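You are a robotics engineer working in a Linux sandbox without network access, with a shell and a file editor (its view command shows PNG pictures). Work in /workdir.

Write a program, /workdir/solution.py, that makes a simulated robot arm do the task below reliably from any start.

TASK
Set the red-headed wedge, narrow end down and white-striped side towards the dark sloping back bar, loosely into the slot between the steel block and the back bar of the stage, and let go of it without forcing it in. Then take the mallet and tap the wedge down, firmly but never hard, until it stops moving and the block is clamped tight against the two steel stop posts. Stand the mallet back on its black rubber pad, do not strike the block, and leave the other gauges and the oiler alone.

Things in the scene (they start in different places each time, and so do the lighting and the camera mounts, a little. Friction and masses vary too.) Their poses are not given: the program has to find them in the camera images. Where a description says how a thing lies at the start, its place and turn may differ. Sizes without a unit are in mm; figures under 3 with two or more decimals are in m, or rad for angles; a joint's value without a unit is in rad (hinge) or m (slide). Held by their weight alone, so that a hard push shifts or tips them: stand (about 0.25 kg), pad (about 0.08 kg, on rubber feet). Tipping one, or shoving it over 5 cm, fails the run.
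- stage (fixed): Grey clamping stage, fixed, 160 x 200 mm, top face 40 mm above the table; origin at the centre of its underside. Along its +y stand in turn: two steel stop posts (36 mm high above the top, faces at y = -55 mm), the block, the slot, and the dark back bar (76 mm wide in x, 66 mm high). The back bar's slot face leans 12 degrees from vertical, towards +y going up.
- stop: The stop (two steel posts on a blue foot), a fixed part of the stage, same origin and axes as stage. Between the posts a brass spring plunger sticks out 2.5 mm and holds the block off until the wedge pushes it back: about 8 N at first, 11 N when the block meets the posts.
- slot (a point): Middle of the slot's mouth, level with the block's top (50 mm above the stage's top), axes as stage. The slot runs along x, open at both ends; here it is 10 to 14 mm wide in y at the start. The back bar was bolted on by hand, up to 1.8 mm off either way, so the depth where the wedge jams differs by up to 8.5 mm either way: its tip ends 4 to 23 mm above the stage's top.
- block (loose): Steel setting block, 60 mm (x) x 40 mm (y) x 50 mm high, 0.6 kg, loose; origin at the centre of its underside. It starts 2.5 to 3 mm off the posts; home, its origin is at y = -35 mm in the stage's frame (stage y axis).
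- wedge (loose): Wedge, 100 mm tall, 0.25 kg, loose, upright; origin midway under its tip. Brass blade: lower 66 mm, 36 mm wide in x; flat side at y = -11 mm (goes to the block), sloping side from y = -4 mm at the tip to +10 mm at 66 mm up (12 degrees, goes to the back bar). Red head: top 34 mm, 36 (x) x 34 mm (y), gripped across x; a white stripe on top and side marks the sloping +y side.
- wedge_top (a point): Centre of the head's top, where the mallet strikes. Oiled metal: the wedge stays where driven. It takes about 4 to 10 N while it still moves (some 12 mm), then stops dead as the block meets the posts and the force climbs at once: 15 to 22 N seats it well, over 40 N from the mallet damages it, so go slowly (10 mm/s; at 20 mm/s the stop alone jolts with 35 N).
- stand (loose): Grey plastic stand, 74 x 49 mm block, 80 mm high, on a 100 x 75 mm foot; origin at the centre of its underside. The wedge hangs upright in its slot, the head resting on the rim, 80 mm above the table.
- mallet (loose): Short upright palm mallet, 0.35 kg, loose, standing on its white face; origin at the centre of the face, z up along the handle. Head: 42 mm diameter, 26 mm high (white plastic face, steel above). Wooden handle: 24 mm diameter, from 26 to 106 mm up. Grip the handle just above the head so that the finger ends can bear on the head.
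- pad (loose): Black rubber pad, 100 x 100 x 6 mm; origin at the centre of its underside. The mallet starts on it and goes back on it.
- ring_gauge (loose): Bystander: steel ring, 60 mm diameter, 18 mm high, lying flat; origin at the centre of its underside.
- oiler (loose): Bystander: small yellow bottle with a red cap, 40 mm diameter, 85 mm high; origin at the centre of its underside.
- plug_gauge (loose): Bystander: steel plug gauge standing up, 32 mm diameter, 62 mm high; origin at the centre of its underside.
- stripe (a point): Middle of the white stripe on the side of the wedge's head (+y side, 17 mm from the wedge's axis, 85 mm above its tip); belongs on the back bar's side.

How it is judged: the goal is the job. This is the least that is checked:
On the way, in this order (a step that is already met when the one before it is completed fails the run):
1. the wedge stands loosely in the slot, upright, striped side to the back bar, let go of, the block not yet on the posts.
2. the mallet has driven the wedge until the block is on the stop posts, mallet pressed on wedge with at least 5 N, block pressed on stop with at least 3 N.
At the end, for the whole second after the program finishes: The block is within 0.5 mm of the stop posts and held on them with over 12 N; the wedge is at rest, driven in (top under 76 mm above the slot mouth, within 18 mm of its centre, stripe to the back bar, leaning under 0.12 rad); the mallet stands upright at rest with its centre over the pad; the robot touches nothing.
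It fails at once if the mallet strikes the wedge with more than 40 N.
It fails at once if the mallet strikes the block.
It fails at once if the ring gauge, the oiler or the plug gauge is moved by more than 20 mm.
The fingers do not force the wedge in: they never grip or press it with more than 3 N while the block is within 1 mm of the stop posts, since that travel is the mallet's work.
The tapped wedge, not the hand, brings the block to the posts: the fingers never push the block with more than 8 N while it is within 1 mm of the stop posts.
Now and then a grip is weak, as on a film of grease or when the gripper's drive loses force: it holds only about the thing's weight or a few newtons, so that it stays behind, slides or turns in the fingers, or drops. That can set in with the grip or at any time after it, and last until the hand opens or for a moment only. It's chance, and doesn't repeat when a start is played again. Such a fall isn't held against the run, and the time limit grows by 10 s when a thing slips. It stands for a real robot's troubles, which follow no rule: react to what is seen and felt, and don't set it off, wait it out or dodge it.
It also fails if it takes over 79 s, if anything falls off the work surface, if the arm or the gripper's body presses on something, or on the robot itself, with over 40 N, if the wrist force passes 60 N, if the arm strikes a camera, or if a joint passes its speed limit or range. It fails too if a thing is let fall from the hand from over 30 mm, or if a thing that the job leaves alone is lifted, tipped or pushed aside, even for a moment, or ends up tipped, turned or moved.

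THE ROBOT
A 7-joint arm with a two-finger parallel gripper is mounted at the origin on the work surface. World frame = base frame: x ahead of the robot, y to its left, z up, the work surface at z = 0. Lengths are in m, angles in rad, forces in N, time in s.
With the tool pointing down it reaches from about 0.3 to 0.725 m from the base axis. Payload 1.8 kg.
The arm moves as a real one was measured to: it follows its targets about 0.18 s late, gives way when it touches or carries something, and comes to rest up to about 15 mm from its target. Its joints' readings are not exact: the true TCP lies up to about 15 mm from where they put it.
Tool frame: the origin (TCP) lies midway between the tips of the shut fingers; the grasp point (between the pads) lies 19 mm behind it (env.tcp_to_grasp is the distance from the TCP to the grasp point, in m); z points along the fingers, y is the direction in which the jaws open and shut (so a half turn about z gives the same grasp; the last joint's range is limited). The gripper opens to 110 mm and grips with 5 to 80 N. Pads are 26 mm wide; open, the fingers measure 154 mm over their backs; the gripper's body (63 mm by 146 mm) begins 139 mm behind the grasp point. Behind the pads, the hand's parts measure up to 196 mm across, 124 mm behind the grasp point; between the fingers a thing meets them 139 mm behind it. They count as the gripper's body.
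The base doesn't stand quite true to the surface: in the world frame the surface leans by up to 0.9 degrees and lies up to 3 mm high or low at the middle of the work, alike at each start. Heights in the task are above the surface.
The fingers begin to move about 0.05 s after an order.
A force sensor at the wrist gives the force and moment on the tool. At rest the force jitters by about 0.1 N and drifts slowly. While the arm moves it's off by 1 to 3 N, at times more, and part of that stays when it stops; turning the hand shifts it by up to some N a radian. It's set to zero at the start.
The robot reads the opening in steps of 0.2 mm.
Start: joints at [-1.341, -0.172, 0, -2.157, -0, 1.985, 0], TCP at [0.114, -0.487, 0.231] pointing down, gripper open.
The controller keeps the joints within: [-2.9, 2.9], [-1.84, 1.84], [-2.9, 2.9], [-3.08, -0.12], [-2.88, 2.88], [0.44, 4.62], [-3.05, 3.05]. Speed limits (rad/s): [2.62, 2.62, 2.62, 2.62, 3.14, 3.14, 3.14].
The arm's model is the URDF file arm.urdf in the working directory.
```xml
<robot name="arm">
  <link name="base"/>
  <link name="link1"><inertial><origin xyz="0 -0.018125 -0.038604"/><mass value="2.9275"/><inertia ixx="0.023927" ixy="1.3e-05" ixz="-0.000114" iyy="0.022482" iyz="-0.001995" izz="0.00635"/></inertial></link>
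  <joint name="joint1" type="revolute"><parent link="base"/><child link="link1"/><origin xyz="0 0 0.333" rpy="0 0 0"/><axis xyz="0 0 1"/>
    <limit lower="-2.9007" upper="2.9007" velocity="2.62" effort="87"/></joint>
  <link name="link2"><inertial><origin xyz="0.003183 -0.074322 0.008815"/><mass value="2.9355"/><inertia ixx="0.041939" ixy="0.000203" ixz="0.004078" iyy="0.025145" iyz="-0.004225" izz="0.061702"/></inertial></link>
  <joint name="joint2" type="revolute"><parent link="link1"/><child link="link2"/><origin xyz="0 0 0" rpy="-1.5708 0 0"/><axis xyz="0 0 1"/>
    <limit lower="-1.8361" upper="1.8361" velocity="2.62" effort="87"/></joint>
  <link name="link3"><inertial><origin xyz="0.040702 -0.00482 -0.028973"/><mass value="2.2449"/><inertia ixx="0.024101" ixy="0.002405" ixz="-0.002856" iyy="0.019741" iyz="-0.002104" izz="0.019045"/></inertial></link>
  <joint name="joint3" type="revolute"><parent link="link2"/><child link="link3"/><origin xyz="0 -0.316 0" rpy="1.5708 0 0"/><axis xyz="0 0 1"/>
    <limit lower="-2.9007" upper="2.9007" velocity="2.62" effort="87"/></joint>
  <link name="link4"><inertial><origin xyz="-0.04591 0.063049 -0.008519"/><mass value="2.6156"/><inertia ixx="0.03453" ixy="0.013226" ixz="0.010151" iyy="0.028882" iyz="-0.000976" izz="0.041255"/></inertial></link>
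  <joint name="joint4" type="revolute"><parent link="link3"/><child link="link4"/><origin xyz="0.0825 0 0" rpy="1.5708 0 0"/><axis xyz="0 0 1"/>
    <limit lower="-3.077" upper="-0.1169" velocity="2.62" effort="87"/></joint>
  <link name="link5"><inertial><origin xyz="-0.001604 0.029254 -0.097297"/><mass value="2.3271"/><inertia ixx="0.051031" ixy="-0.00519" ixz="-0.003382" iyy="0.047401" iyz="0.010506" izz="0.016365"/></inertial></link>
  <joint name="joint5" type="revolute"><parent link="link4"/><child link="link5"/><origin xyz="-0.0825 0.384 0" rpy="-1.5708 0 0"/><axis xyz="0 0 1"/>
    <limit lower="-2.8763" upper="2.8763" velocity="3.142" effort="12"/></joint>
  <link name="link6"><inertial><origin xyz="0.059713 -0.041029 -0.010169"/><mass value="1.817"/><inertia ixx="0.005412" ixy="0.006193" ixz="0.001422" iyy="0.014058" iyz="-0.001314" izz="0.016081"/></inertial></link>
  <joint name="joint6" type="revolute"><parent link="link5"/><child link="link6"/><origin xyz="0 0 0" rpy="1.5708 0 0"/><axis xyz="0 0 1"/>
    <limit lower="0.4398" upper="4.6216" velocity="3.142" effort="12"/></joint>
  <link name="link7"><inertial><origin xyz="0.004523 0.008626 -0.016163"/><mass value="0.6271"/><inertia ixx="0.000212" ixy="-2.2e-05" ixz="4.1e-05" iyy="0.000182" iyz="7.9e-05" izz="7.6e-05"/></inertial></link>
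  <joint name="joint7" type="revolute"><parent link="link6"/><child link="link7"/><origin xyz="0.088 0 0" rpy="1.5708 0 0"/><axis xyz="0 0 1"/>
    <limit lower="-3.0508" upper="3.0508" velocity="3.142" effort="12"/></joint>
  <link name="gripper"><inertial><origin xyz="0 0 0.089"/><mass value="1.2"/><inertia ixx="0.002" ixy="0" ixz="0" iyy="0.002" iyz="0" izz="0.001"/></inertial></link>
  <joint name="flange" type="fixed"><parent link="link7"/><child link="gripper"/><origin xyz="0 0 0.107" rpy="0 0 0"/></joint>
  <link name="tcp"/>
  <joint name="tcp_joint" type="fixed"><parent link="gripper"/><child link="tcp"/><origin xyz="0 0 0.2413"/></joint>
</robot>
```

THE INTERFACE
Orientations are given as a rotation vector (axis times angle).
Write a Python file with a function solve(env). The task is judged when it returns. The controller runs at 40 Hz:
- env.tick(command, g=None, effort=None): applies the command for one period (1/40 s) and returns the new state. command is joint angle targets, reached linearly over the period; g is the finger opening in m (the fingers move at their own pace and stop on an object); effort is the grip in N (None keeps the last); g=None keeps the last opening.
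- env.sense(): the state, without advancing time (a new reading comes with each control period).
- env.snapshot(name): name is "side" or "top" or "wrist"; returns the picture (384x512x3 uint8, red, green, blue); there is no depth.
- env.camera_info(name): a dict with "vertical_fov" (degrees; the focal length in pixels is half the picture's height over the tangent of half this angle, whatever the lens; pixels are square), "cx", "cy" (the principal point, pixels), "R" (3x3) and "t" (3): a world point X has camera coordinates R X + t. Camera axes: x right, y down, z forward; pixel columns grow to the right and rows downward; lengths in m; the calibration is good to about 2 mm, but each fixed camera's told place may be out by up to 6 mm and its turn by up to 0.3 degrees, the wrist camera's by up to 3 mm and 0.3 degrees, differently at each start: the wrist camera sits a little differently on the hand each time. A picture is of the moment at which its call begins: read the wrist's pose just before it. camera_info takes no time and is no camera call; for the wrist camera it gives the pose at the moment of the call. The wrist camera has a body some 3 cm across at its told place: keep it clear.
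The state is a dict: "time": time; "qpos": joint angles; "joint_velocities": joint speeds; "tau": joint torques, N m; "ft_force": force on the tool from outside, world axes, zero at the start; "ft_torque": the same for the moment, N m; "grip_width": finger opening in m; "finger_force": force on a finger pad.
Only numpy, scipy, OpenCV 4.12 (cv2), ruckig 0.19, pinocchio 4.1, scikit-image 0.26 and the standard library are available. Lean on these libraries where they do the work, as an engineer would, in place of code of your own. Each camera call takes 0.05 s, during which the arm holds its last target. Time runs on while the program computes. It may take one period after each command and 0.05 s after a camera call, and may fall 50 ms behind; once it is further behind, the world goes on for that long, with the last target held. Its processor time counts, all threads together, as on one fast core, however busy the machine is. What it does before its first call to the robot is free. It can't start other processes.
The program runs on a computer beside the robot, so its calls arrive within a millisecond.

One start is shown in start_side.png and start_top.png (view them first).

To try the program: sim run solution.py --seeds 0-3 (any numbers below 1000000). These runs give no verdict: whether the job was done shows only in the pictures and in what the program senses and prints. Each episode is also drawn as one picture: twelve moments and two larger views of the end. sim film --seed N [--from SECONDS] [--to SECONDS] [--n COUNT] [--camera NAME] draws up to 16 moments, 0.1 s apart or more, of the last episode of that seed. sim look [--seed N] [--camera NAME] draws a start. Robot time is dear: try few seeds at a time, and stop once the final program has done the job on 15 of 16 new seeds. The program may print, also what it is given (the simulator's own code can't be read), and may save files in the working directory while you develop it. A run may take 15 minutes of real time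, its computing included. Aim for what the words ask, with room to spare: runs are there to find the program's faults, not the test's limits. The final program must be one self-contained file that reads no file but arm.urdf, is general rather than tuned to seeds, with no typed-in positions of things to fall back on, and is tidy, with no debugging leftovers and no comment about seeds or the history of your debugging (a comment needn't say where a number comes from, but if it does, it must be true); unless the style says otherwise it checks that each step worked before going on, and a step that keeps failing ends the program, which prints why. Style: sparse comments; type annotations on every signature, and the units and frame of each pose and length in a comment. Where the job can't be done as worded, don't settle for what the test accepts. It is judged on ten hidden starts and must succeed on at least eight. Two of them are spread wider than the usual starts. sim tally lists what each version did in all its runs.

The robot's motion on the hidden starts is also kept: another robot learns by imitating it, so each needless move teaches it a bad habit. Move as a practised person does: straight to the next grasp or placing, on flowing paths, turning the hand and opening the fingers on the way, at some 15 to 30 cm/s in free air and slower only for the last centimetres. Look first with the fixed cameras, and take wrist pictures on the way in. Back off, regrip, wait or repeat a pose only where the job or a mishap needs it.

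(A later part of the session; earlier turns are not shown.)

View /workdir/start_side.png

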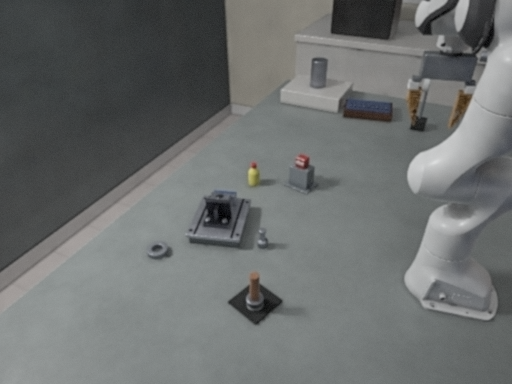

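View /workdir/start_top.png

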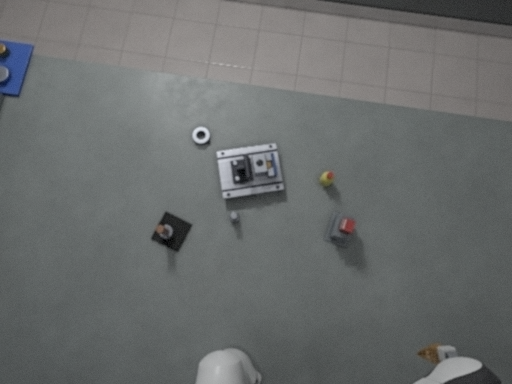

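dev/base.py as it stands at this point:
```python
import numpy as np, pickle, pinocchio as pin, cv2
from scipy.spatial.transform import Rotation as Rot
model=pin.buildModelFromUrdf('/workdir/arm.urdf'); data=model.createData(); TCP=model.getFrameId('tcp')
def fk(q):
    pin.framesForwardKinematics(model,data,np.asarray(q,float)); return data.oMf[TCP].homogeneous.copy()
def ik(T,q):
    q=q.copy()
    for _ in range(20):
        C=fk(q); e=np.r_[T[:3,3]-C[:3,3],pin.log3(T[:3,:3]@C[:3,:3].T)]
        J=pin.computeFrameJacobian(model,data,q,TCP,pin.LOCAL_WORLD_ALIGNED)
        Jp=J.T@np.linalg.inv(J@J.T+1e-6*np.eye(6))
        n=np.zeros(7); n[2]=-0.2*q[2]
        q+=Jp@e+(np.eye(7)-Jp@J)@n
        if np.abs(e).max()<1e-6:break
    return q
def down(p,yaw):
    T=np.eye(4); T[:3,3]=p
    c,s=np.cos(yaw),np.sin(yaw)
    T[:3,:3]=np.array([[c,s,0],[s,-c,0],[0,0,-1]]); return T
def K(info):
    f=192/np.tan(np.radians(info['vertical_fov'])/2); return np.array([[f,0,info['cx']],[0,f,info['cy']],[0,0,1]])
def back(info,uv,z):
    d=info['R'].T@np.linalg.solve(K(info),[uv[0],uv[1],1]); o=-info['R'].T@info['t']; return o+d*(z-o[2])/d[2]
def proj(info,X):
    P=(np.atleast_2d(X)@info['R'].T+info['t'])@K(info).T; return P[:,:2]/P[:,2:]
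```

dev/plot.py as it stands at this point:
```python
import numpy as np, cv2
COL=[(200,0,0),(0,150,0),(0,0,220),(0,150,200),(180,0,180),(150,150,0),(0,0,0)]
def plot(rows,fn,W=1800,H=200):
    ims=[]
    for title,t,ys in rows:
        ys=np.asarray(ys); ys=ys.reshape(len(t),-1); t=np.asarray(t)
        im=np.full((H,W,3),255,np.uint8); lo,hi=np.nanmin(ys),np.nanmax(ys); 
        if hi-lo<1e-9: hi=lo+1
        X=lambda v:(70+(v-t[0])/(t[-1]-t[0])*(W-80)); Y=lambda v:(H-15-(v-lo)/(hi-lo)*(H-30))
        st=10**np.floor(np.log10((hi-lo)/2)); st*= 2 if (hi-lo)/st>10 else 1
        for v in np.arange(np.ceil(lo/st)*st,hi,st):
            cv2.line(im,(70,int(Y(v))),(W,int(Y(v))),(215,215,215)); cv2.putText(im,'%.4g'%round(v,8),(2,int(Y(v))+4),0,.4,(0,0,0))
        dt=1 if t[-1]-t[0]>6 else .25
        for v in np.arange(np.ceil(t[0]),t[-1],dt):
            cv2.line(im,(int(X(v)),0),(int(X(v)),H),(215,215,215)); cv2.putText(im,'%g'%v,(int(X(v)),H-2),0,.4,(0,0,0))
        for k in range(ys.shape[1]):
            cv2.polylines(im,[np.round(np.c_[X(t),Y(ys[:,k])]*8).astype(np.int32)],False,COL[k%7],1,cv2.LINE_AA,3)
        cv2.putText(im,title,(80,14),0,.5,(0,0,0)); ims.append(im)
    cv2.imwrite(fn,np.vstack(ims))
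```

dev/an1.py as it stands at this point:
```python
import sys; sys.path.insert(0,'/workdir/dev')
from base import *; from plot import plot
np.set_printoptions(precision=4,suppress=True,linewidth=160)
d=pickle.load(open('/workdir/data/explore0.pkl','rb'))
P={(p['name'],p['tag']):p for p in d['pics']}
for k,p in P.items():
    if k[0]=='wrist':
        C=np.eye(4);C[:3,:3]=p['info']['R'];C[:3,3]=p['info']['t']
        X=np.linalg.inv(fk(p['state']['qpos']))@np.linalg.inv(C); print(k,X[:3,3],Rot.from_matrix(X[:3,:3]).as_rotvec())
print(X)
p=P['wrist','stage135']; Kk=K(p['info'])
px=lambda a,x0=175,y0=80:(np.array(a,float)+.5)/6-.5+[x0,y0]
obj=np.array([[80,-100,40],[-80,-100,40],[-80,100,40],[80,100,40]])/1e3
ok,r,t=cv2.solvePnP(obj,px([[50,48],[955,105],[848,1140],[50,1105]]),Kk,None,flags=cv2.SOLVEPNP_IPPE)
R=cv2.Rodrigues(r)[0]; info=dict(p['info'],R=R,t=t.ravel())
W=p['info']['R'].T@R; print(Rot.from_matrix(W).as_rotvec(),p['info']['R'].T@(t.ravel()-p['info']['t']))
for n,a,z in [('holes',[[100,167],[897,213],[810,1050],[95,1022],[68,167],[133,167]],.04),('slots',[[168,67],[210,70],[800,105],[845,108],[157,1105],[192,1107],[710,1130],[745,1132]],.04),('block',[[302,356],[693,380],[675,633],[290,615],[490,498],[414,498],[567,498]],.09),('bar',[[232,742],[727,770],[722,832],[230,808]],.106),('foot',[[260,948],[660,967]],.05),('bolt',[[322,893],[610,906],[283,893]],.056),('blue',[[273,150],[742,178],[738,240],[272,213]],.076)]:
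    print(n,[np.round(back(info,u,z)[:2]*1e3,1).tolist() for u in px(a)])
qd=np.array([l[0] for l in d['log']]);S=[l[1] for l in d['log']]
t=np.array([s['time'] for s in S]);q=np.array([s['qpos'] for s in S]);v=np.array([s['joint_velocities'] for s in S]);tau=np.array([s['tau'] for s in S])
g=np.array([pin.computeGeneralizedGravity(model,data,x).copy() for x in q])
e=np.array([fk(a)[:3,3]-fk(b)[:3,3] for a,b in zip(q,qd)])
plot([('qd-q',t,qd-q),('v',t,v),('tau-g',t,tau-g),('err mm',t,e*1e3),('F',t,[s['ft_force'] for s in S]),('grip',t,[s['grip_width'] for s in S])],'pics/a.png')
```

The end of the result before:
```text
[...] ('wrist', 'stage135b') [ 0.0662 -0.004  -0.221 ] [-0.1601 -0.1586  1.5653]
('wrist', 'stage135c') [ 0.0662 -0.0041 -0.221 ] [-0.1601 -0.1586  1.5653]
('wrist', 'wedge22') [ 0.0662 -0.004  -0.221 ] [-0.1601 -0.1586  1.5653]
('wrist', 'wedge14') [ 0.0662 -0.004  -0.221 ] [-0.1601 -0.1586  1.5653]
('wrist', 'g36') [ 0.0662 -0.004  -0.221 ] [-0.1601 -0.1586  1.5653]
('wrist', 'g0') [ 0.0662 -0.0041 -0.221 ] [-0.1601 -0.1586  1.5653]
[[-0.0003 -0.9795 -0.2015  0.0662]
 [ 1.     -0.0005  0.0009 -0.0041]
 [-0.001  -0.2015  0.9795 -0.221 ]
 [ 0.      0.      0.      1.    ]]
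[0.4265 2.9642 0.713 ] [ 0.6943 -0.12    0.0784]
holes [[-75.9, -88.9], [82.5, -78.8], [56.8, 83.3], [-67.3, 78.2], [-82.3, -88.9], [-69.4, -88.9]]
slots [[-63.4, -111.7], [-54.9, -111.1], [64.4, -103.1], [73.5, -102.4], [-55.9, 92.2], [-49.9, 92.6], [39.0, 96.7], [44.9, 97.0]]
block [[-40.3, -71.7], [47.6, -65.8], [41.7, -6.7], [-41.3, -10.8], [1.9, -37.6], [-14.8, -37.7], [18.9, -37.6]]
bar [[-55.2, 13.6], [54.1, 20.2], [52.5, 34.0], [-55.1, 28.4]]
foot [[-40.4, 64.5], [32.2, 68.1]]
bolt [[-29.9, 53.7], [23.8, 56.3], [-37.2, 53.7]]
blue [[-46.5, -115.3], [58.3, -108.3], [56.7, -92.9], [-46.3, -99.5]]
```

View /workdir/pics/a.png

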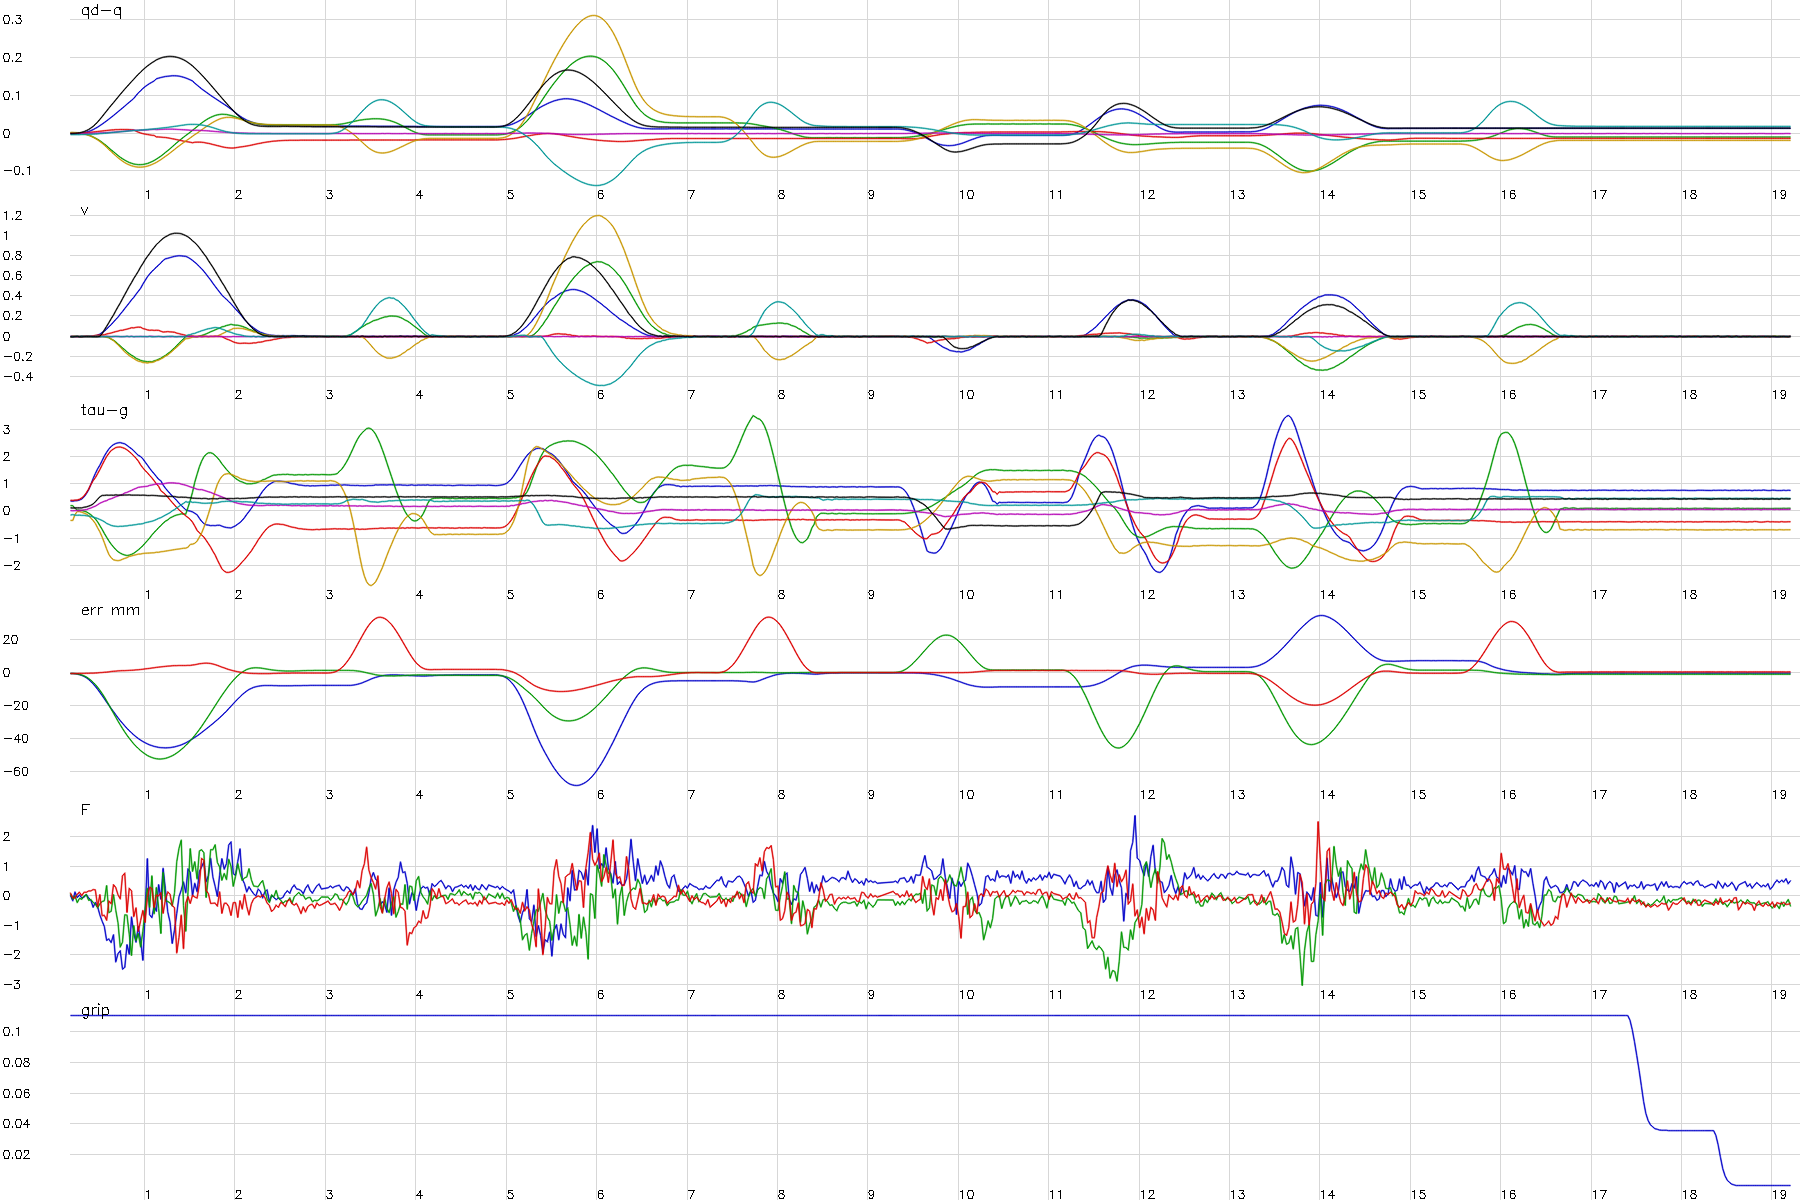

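```bash
cd /workdir; sed -i 's/SOLVEPNP_IPPE/SOLVEPNP_SQPNP/' dev/an1.py; cat >> dev/an1.py <<'E'
for fr in ('gripper','tcp'):
  for lag in (0,.25,.5,.75,1,1.5):
    A=[];b=[]
    for i in range(3,len(t)):
        J=pin.computeFrameJacobian(model,data,q[i],model.getFrameId(fr),pin.LOCAL_WORLD_ALIGNED)
        k=int(lag);f=lag-k
        e=(1-f)*qd[i-k]+f*qd[i-k-1]-q[i]
        A.append(np.c_[np.diag(e),J[:3].T@J[:3]@e,J[3:].T@J[3:]@e,-np.diag(v[i]),-J[:3].T@J[:3]@v[i],-J[3:].T@J[3:]@v[i],np.eye(7)]);b.append(tau[i]-g[i])
    A=np.vstack(A);b=np.hstack(b);x=np.linalg.lstsq(A,b,rcond=None)[0]
    print(fr,lag,(A@x-b).std(),'\n',x[:9],x[9:18],x[18:])
E
python dev/an1.py | tail -34
```

```text
 [-0.001  -0.2015  0.9795 -0.221 ]
 [ 0.      0.      0.      1.    ]]
[ 0.0009 -0.0059 -0.3392] [ 0.7027 -0.0949  0.0002]
holes [[71.3, -80.7], [-71.5, -80.6], [-70.7, 81.0], [71.1, 81.8], [77.0, -80.3], [65.5, -81.0]]
slots [[59.5, -98.3], [52.2, -98.2], [-52.3, -98.1], [-60.3, -98.1], [58.7, 98.9], [51.7, 99.0], [-52.2, 99.2], [-59.2, 99.3]]
block [[29.9, -51.1], [-30.3, -50.7], [-30.6, -11.0], [30.5, -10.7], [-0.0, -30.9], [11.8, -30.2], [-12.1, -31.5]]
bar [[37.1, 6.2], [-37.9, 6.9], [-38.0, 16.7], [37.2, 16.6]]
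foot [[38.0, 60.9], [-38.1, 61.0]]
bolt [[26.3, 47.2], [-27.1, 47.2], [33.4, 47.6]]
blue [[36.7, -82.3], [-37.5, -82.2], [-37.7, -72.6], [36.6, -72.7]]
gripper 0 0.18377434585659716 
 [ 37.2111  27.2036  47.7407  27.1249  43.8545  16.3469   7.9359 219.2373  12.9781] [ 8.0665  5.8516  5.4897  7.2792 -1.2647  2.1247  1.3092 29.4185  3.6079] [ 0.2509  0.3618  0.2201 -0.1192  0.0495  0.0258  0.1718]
gripper 0.25 0.1711520264021045 
 [ 37.6514  27.5067  47.8841  27.3927  43.8889  17.0705   8.2785 232.8716  13.1971] [ 7.9002  5.878   5.6032  7.2485 -1.3278  2.1899  1.3298 30.3641  3.5732] [ 0.2457  0.355   0.222  -0.1081  0.0485  0.022   0.1663]
gripper 0.5 0.1583223588135891 
 [ 37.968   27.7762  48.0806  27.5767  43.9276  17.8293   8.6085 247.842   13.4184] [ 7.7051  5.9004  5.7025  7.1966 -1.3792  2.2526  1.3441 31.3722  3.536 ] [ 0.2417  0.3473  0.2246 -0.0965  0.0476  0.0181  0.161 ]
gripper 0.75 0.14550664545946487 
 [ 38.1317  28.0094  48.3468  27.6653  43.974   18.6239   8.9194 264.2705  13.642 ] [ 7.4781  5.9194  5.7807  7.1221 -1.4149  2.3122  1.3514 32.4408  3.4961] [ 0.2393  0.3386  0.2281 -0.0845  0.0467  0.0142  0.1559]
gripper 1 0.13308197757201715 
 [ 38.1085  28.2043  48.7021  27.6464  44.0321  19.4546   9.2041 282.2749  13.8679] [ 7.2161  5.9361  5.8289  7.0236 -1.4302  2.3679  1.3508 33.5646  3.4531] [ 0.2387  0.3288  0.2329 -0.072   0.0459  0.0102  0.151 ]
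gripper 1.5 0.11392782122196321 
 [ 37.4762  28.5131  49.6024  27.3336  44.3122  21.0376   9.6462 318.4128  14.2558] [ 6.5998  5.9387  5.8465  6.7416 -1.3642  2.4248  1.3154 35.1706  3.3463] [ 0.2425  0.3084  0.244  -0.0486  0.0443  0.0032  0.143 ]
tcp 0 0.22780438228693065 
 [ 41.0999  41.527   60.9826  20.8209  21.4163  27.2829  13.5559 169.9842   4.5858] [  8.9244   7.7552   5.2615   6.1044 -23.2895   4.1315   2.2571  22.6812   1.6247] [ 0.2384  0.402   0.3587 -0.2203  0.0203 -0.0944  0.1881]
tcp 0.25 0.22140162781461964 
 [ 40.9792  42.6168  62.1069  20.7392  21.8774  28.6864  14.4853 179.6365   4.2098] [  8.667    7.8169   5.5118   6.0322 -23.0489   4.2823   2.3467  23.2966   1.5012] [ 0.2396  0.3975  0.3685 -0.2146  0.0219 -0.1037  0.1822]
tcp 0.5 0.2158139847975325 
 [ 40.5867  43.7395  63.3979  20.5523  22.4709  30.1759  15.4824 190.0924   3.7641] [  8.3667   7.8743   5.7665   5.9379 -22.7182   4.4338   2.4366  23.9395   1.3677] [ 0.2435  0.3923  0.3797 -0.2088  0.024  -0.1135  0.1762]
tcp 0.75 0.21132355172113693 
 [ 39.87    44.8957  64.883   20.2497  23.2237  31.7526  16.5503 201.3895   3.2403] [  8.0201   7.9269   6.0205   5.8205 -22.279    4.5849   2.5258  24.6043   1.2238] [ 0.2505  0.3864  0.3926 -0.2031  0.0266 -0.1236  0.1703]
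tcp 1 0.20825578089351798 
 [ 38.773   46.0856  66.5918  19.8217  24.1645  33.4153  17.6913 213.5498   2.6305] [  7.6241   7.9743   6.2672   5.6791 -21.7106   4.7336   2.6135  25.2828   1.0692] [ 0.2612  0.3798  0.4075 -0.1974  0.0298 -0.1341  0.1646]
tcp 1.5 0.20741503393298127 
 [ 35.7941  48.3218  70.2296  18.7545  26.3341  36.5749  19.8799 237.1302   1.338 ] [  6.7501   7.9854   6.6233   5.3374 -20.3217   4.9285   2.7271  26.103    0.7747] [ 0.2891  0.366   0.4392 -0.1876  0.0366 -0.1533  0.1546]
```

```bash
cd /workdir; cat > dev/an2.py <<'E'
import sys; sys.path.insert(0,'/workdir/dev')
from base import *; from plot import plot
np.set_printoptions(precision=3,suppress=True,linewidth=160)
d=pickle.load(open('/workdir/data/explore0.pkl','rb'))
qd=np.array([l[0] for l in d['log']]);S=[l[1] for l in d['log']]
t=np.array([s['time'] for s in S]);q=np.array([s['qpos'] for s in S]);v=np.array([s['joint_velocities'] for s in S]);tau=np.array([s['tau'] for s in S])
g=np.array([pin.computeGeneralizedGravity(model,data,x).copy() for x in q])
for lag in (1.5,2,2.25,2.5,2.75,3,3.5):
    A=[];b=[]
    for i in range(5,len(t)):
        J=pin.computeFrameJacobian(model,data,q[i],model.getFrameId('gripper'),pin.LOCAL_WORLD_ALIGNED)
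        k=int(lag);f=lag-k
        e=(1-f)*qd[i-k]+f*qd[i-k-1]-q[i]
        A.append(np.c_[np.diag(e),J[:3].T@J[:3]@e,J[3:].T@J[3:]@e,-np.diag(v[i]),-J[:3].T@J[:3]@v[i],-J[3:].T@J[3:]@v[i],np.eye(7)]);b.append(tau[i]-g[i])
    A=np.vstack(A);b=np.hstack(b);x=np.linalg.lstsq(A,b,rcond=None)[0]
    print(lag,(A@x-b).std(),'\n',x[:9],x[9:18],x[18:])
from scipy.signal import savgol_filter
a=savgol_filter(v,7,2,deriv=1,delta=.025,axis=0)
r=np.array([tau[i]-pin.rnea(model,data,q[i],v[i],a[i]) for i in range(len(t))])
for j in range(7):
    m=np.abs(v[:,j])>.02
    if m.sum()<10: continue
    A=np.c_[np.sign(v[m,j]),v[m,j],a[m,j],np.ones(m.sum())];x=np.linalg.lstsq(A,r[m,j],rcond=None)[0];print(j,x,(A@x-r[m,j]).std())
plot([('r%d'%j,t,np.c_[r[:,j],v[:,j]*3]) for j in range(7)],'pics/a.png',H=170)
print(q[-30:].std(0),v[-30:].std(0),tau[-30:].std(0))
E
python dev/an2.py
```

View /workdir/pics/a.png

```text
1.5 0.11381583416489127 
 [ 37.568  28.527  49.505  27.34   44.269  21.018   9.63  318.327  14.274] [ 6.612  5.944  5.823  6.742 -1.364  2.421  1.314 35.156  3.348] [ 0.241  0.309  0.243 -0.049  0.044  0.003  0.143]
2 0.1037750737205491 
 [ 36.067  28.702  50.864  26.571  44.578  22.699   9.918 360.354  14.677] [ 5.877  5.949  5.648  6.374 -1.194  2.451  1.247 36.711  3.226] [ 0.254  0.285  0.261 -0.023  0.043 -0.003  0.137]
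2.25 0.10427896425058647 
 [ 35.097  28.772  51.615  26.088  44.793  23.456   9.997 380.369  14.848] [ 5.494  5.94   5.511  6.16  -1.085  2.433  1.201 36.983  3.156] [ 0.263  0.273  0.27  -0.012  0.042 -0.006  0.134]
2.5 0.10867204903225354 
 [ 33.919  28.819  52.484  25.501  45.     24.219  10.03  401.458  15.026] [ 5.093  5.935  5.308  5.929 -0.95   2.405  1.148 37.157  3.081] [ 0.274  0.261  0.282 -0.001  0.041 -0.009  0.132]
2.75 0.1172093856336181 
 [ 32.516  28.847  53.484  24.808  45.193  24.98   10.013 423.492  15.215] [ 4.675  5.933  5.028  5.683 -0.783  2.368  1.089 37.2    3.002] [ 0.287  0.247  0.296  0.011  0.041 -0.011  0.131]
3 0.12982311296252144 
 [ 30.869  28.861  54.622  24.011  45.362  25.728   9.941 446.246  15.417] [ 4.244  5.936  4.654  5.421 -0.582  2.318  1.026 37.078  2.916] [ 0.304  0.234  0.312  0.022  0.04  -0.014  0.13 ]
3.5 0.15872651883560504 
 [ 27.695  28.928  56.773  22.446  45.715  26.909   9.709 485.034  15.774] [ 3.46   5.913  3.847  4.885 -0.2    2.147  0.888 35.374  2.733] [ 0.337  0.211  0.343  0.041  0.039 -0.016  0.128]
0 [ 0.503 -0.265 -0.105  0.206] 0.3248611586622748
1 [0.97  0.366 0.057 0.428] 0.1387687328441202
2 [ 0.085  6.227  0.542 -0.055] 0.2718104752260712
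3 [ 1.228 -0.178  0.048 -0.051] 0.13983119868951527
5 [ 0.432  0.174  0.114 -0.005] 0.053729359321126234
6 [ 0.564 -0.035  0.05   0.002] 0.03778985989285138
[0. 0. 0. 0. 0. 0. 0.] [0.001 0.001 0.002 0.002 0.001 0.001 0.001] [0.006 0.004 0.006 0.004 0.004 0.004 0.004]
```

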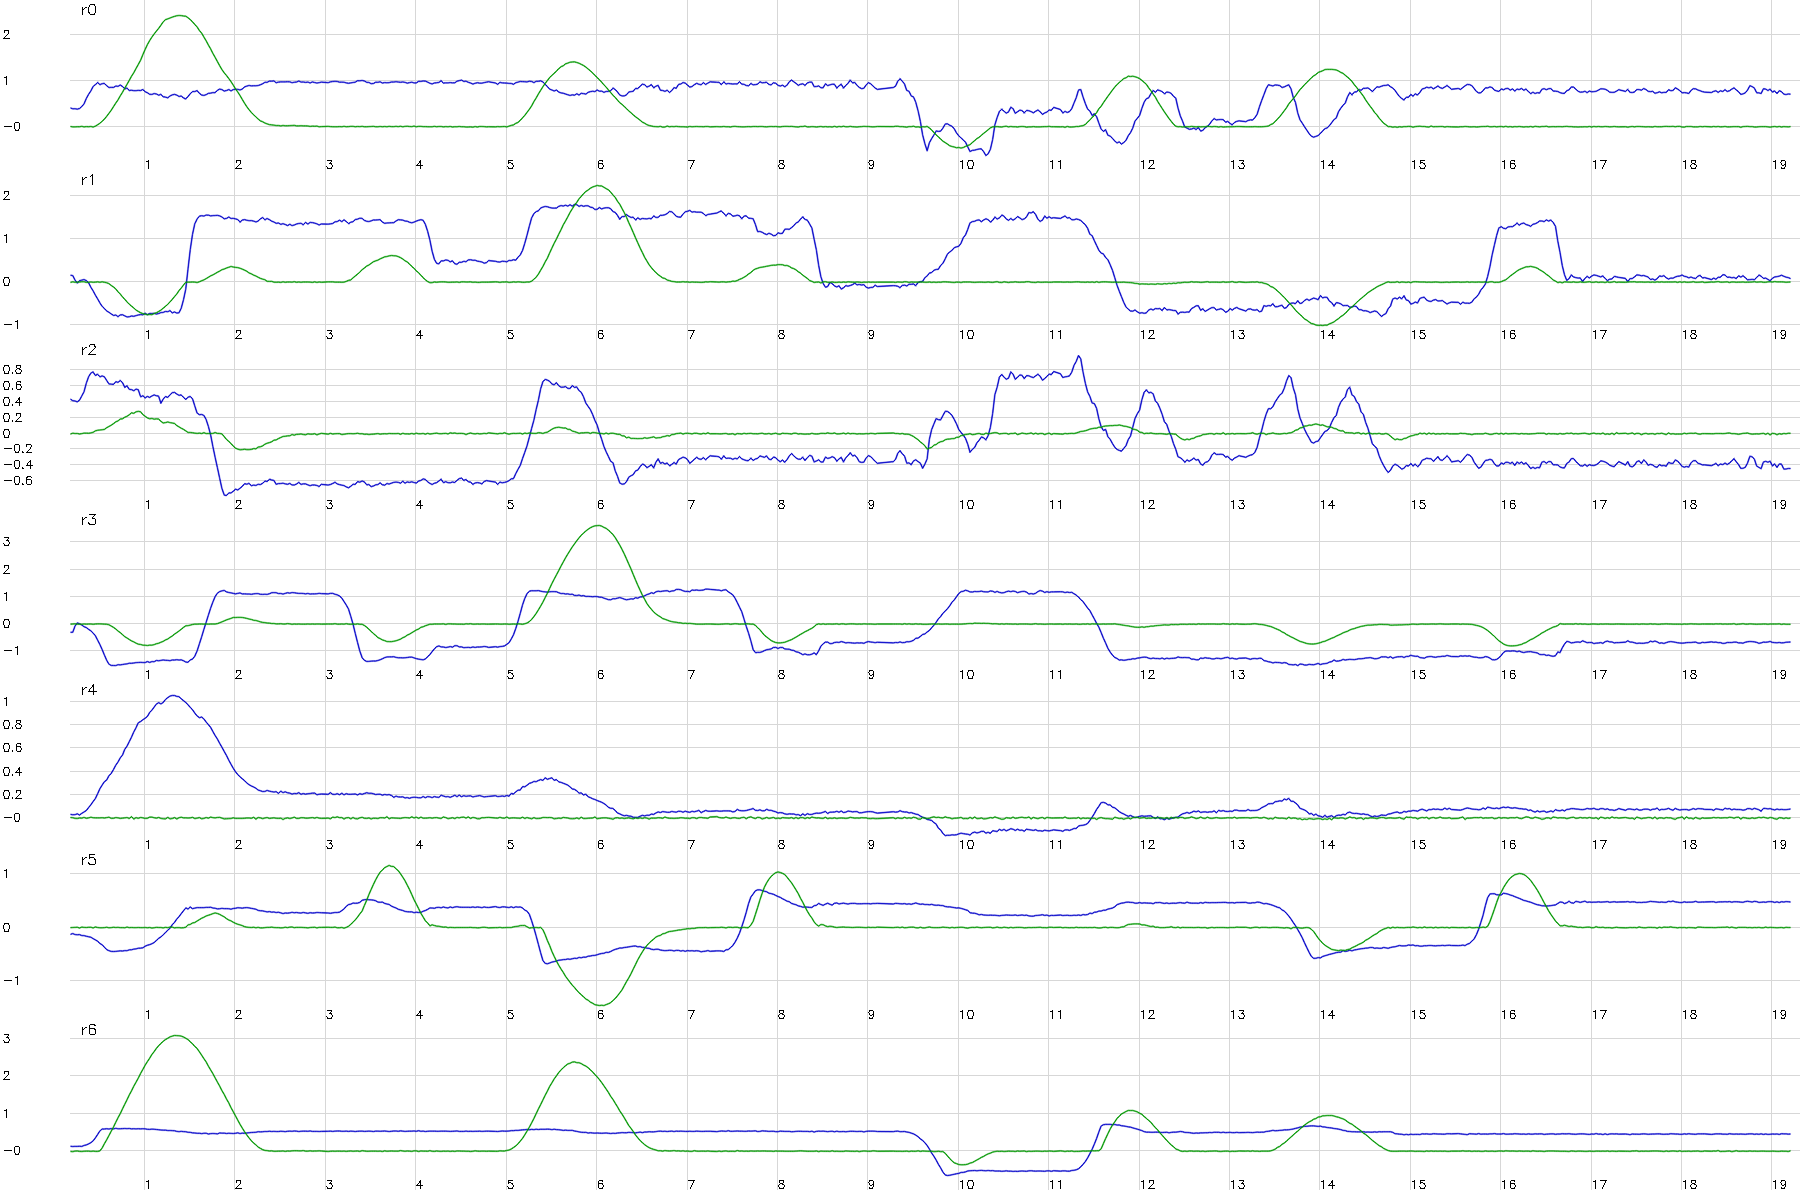

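```bash
cd /workdir; for s in $(seq 0 23); do f=$(sim look --seed $s --camera wrist | sed 's/picture: //'); mv $f looks/wrist_$s.png; done;  for s in $(seq 24 71); do f=$(sim look --seed $s --camera top | sed 's/picture: //'); mv $f looks/top_$s.png; done
python - <<'E'
import cv2,numpy as np
ims=[cv2.imread(f'/workdir/looks/wrist_{s}.png') for s in range(12)]
cv2.imwrite('/workdir/pics/m.png',np.vstack([np.hstack(ims[r*4:r*4+4]) for r in range(3)]))
cv2.imwrite('/workdir/pics/a.png',np.vstack([cv2.resize(ims[k][190:330,90:430],None,fx=5,fy=5,interpolation=cv2.INTER_CUBIC) for k in (0,3)]))
E
```

View /workdir/pics/m.png

View /workdir/pics/a.png

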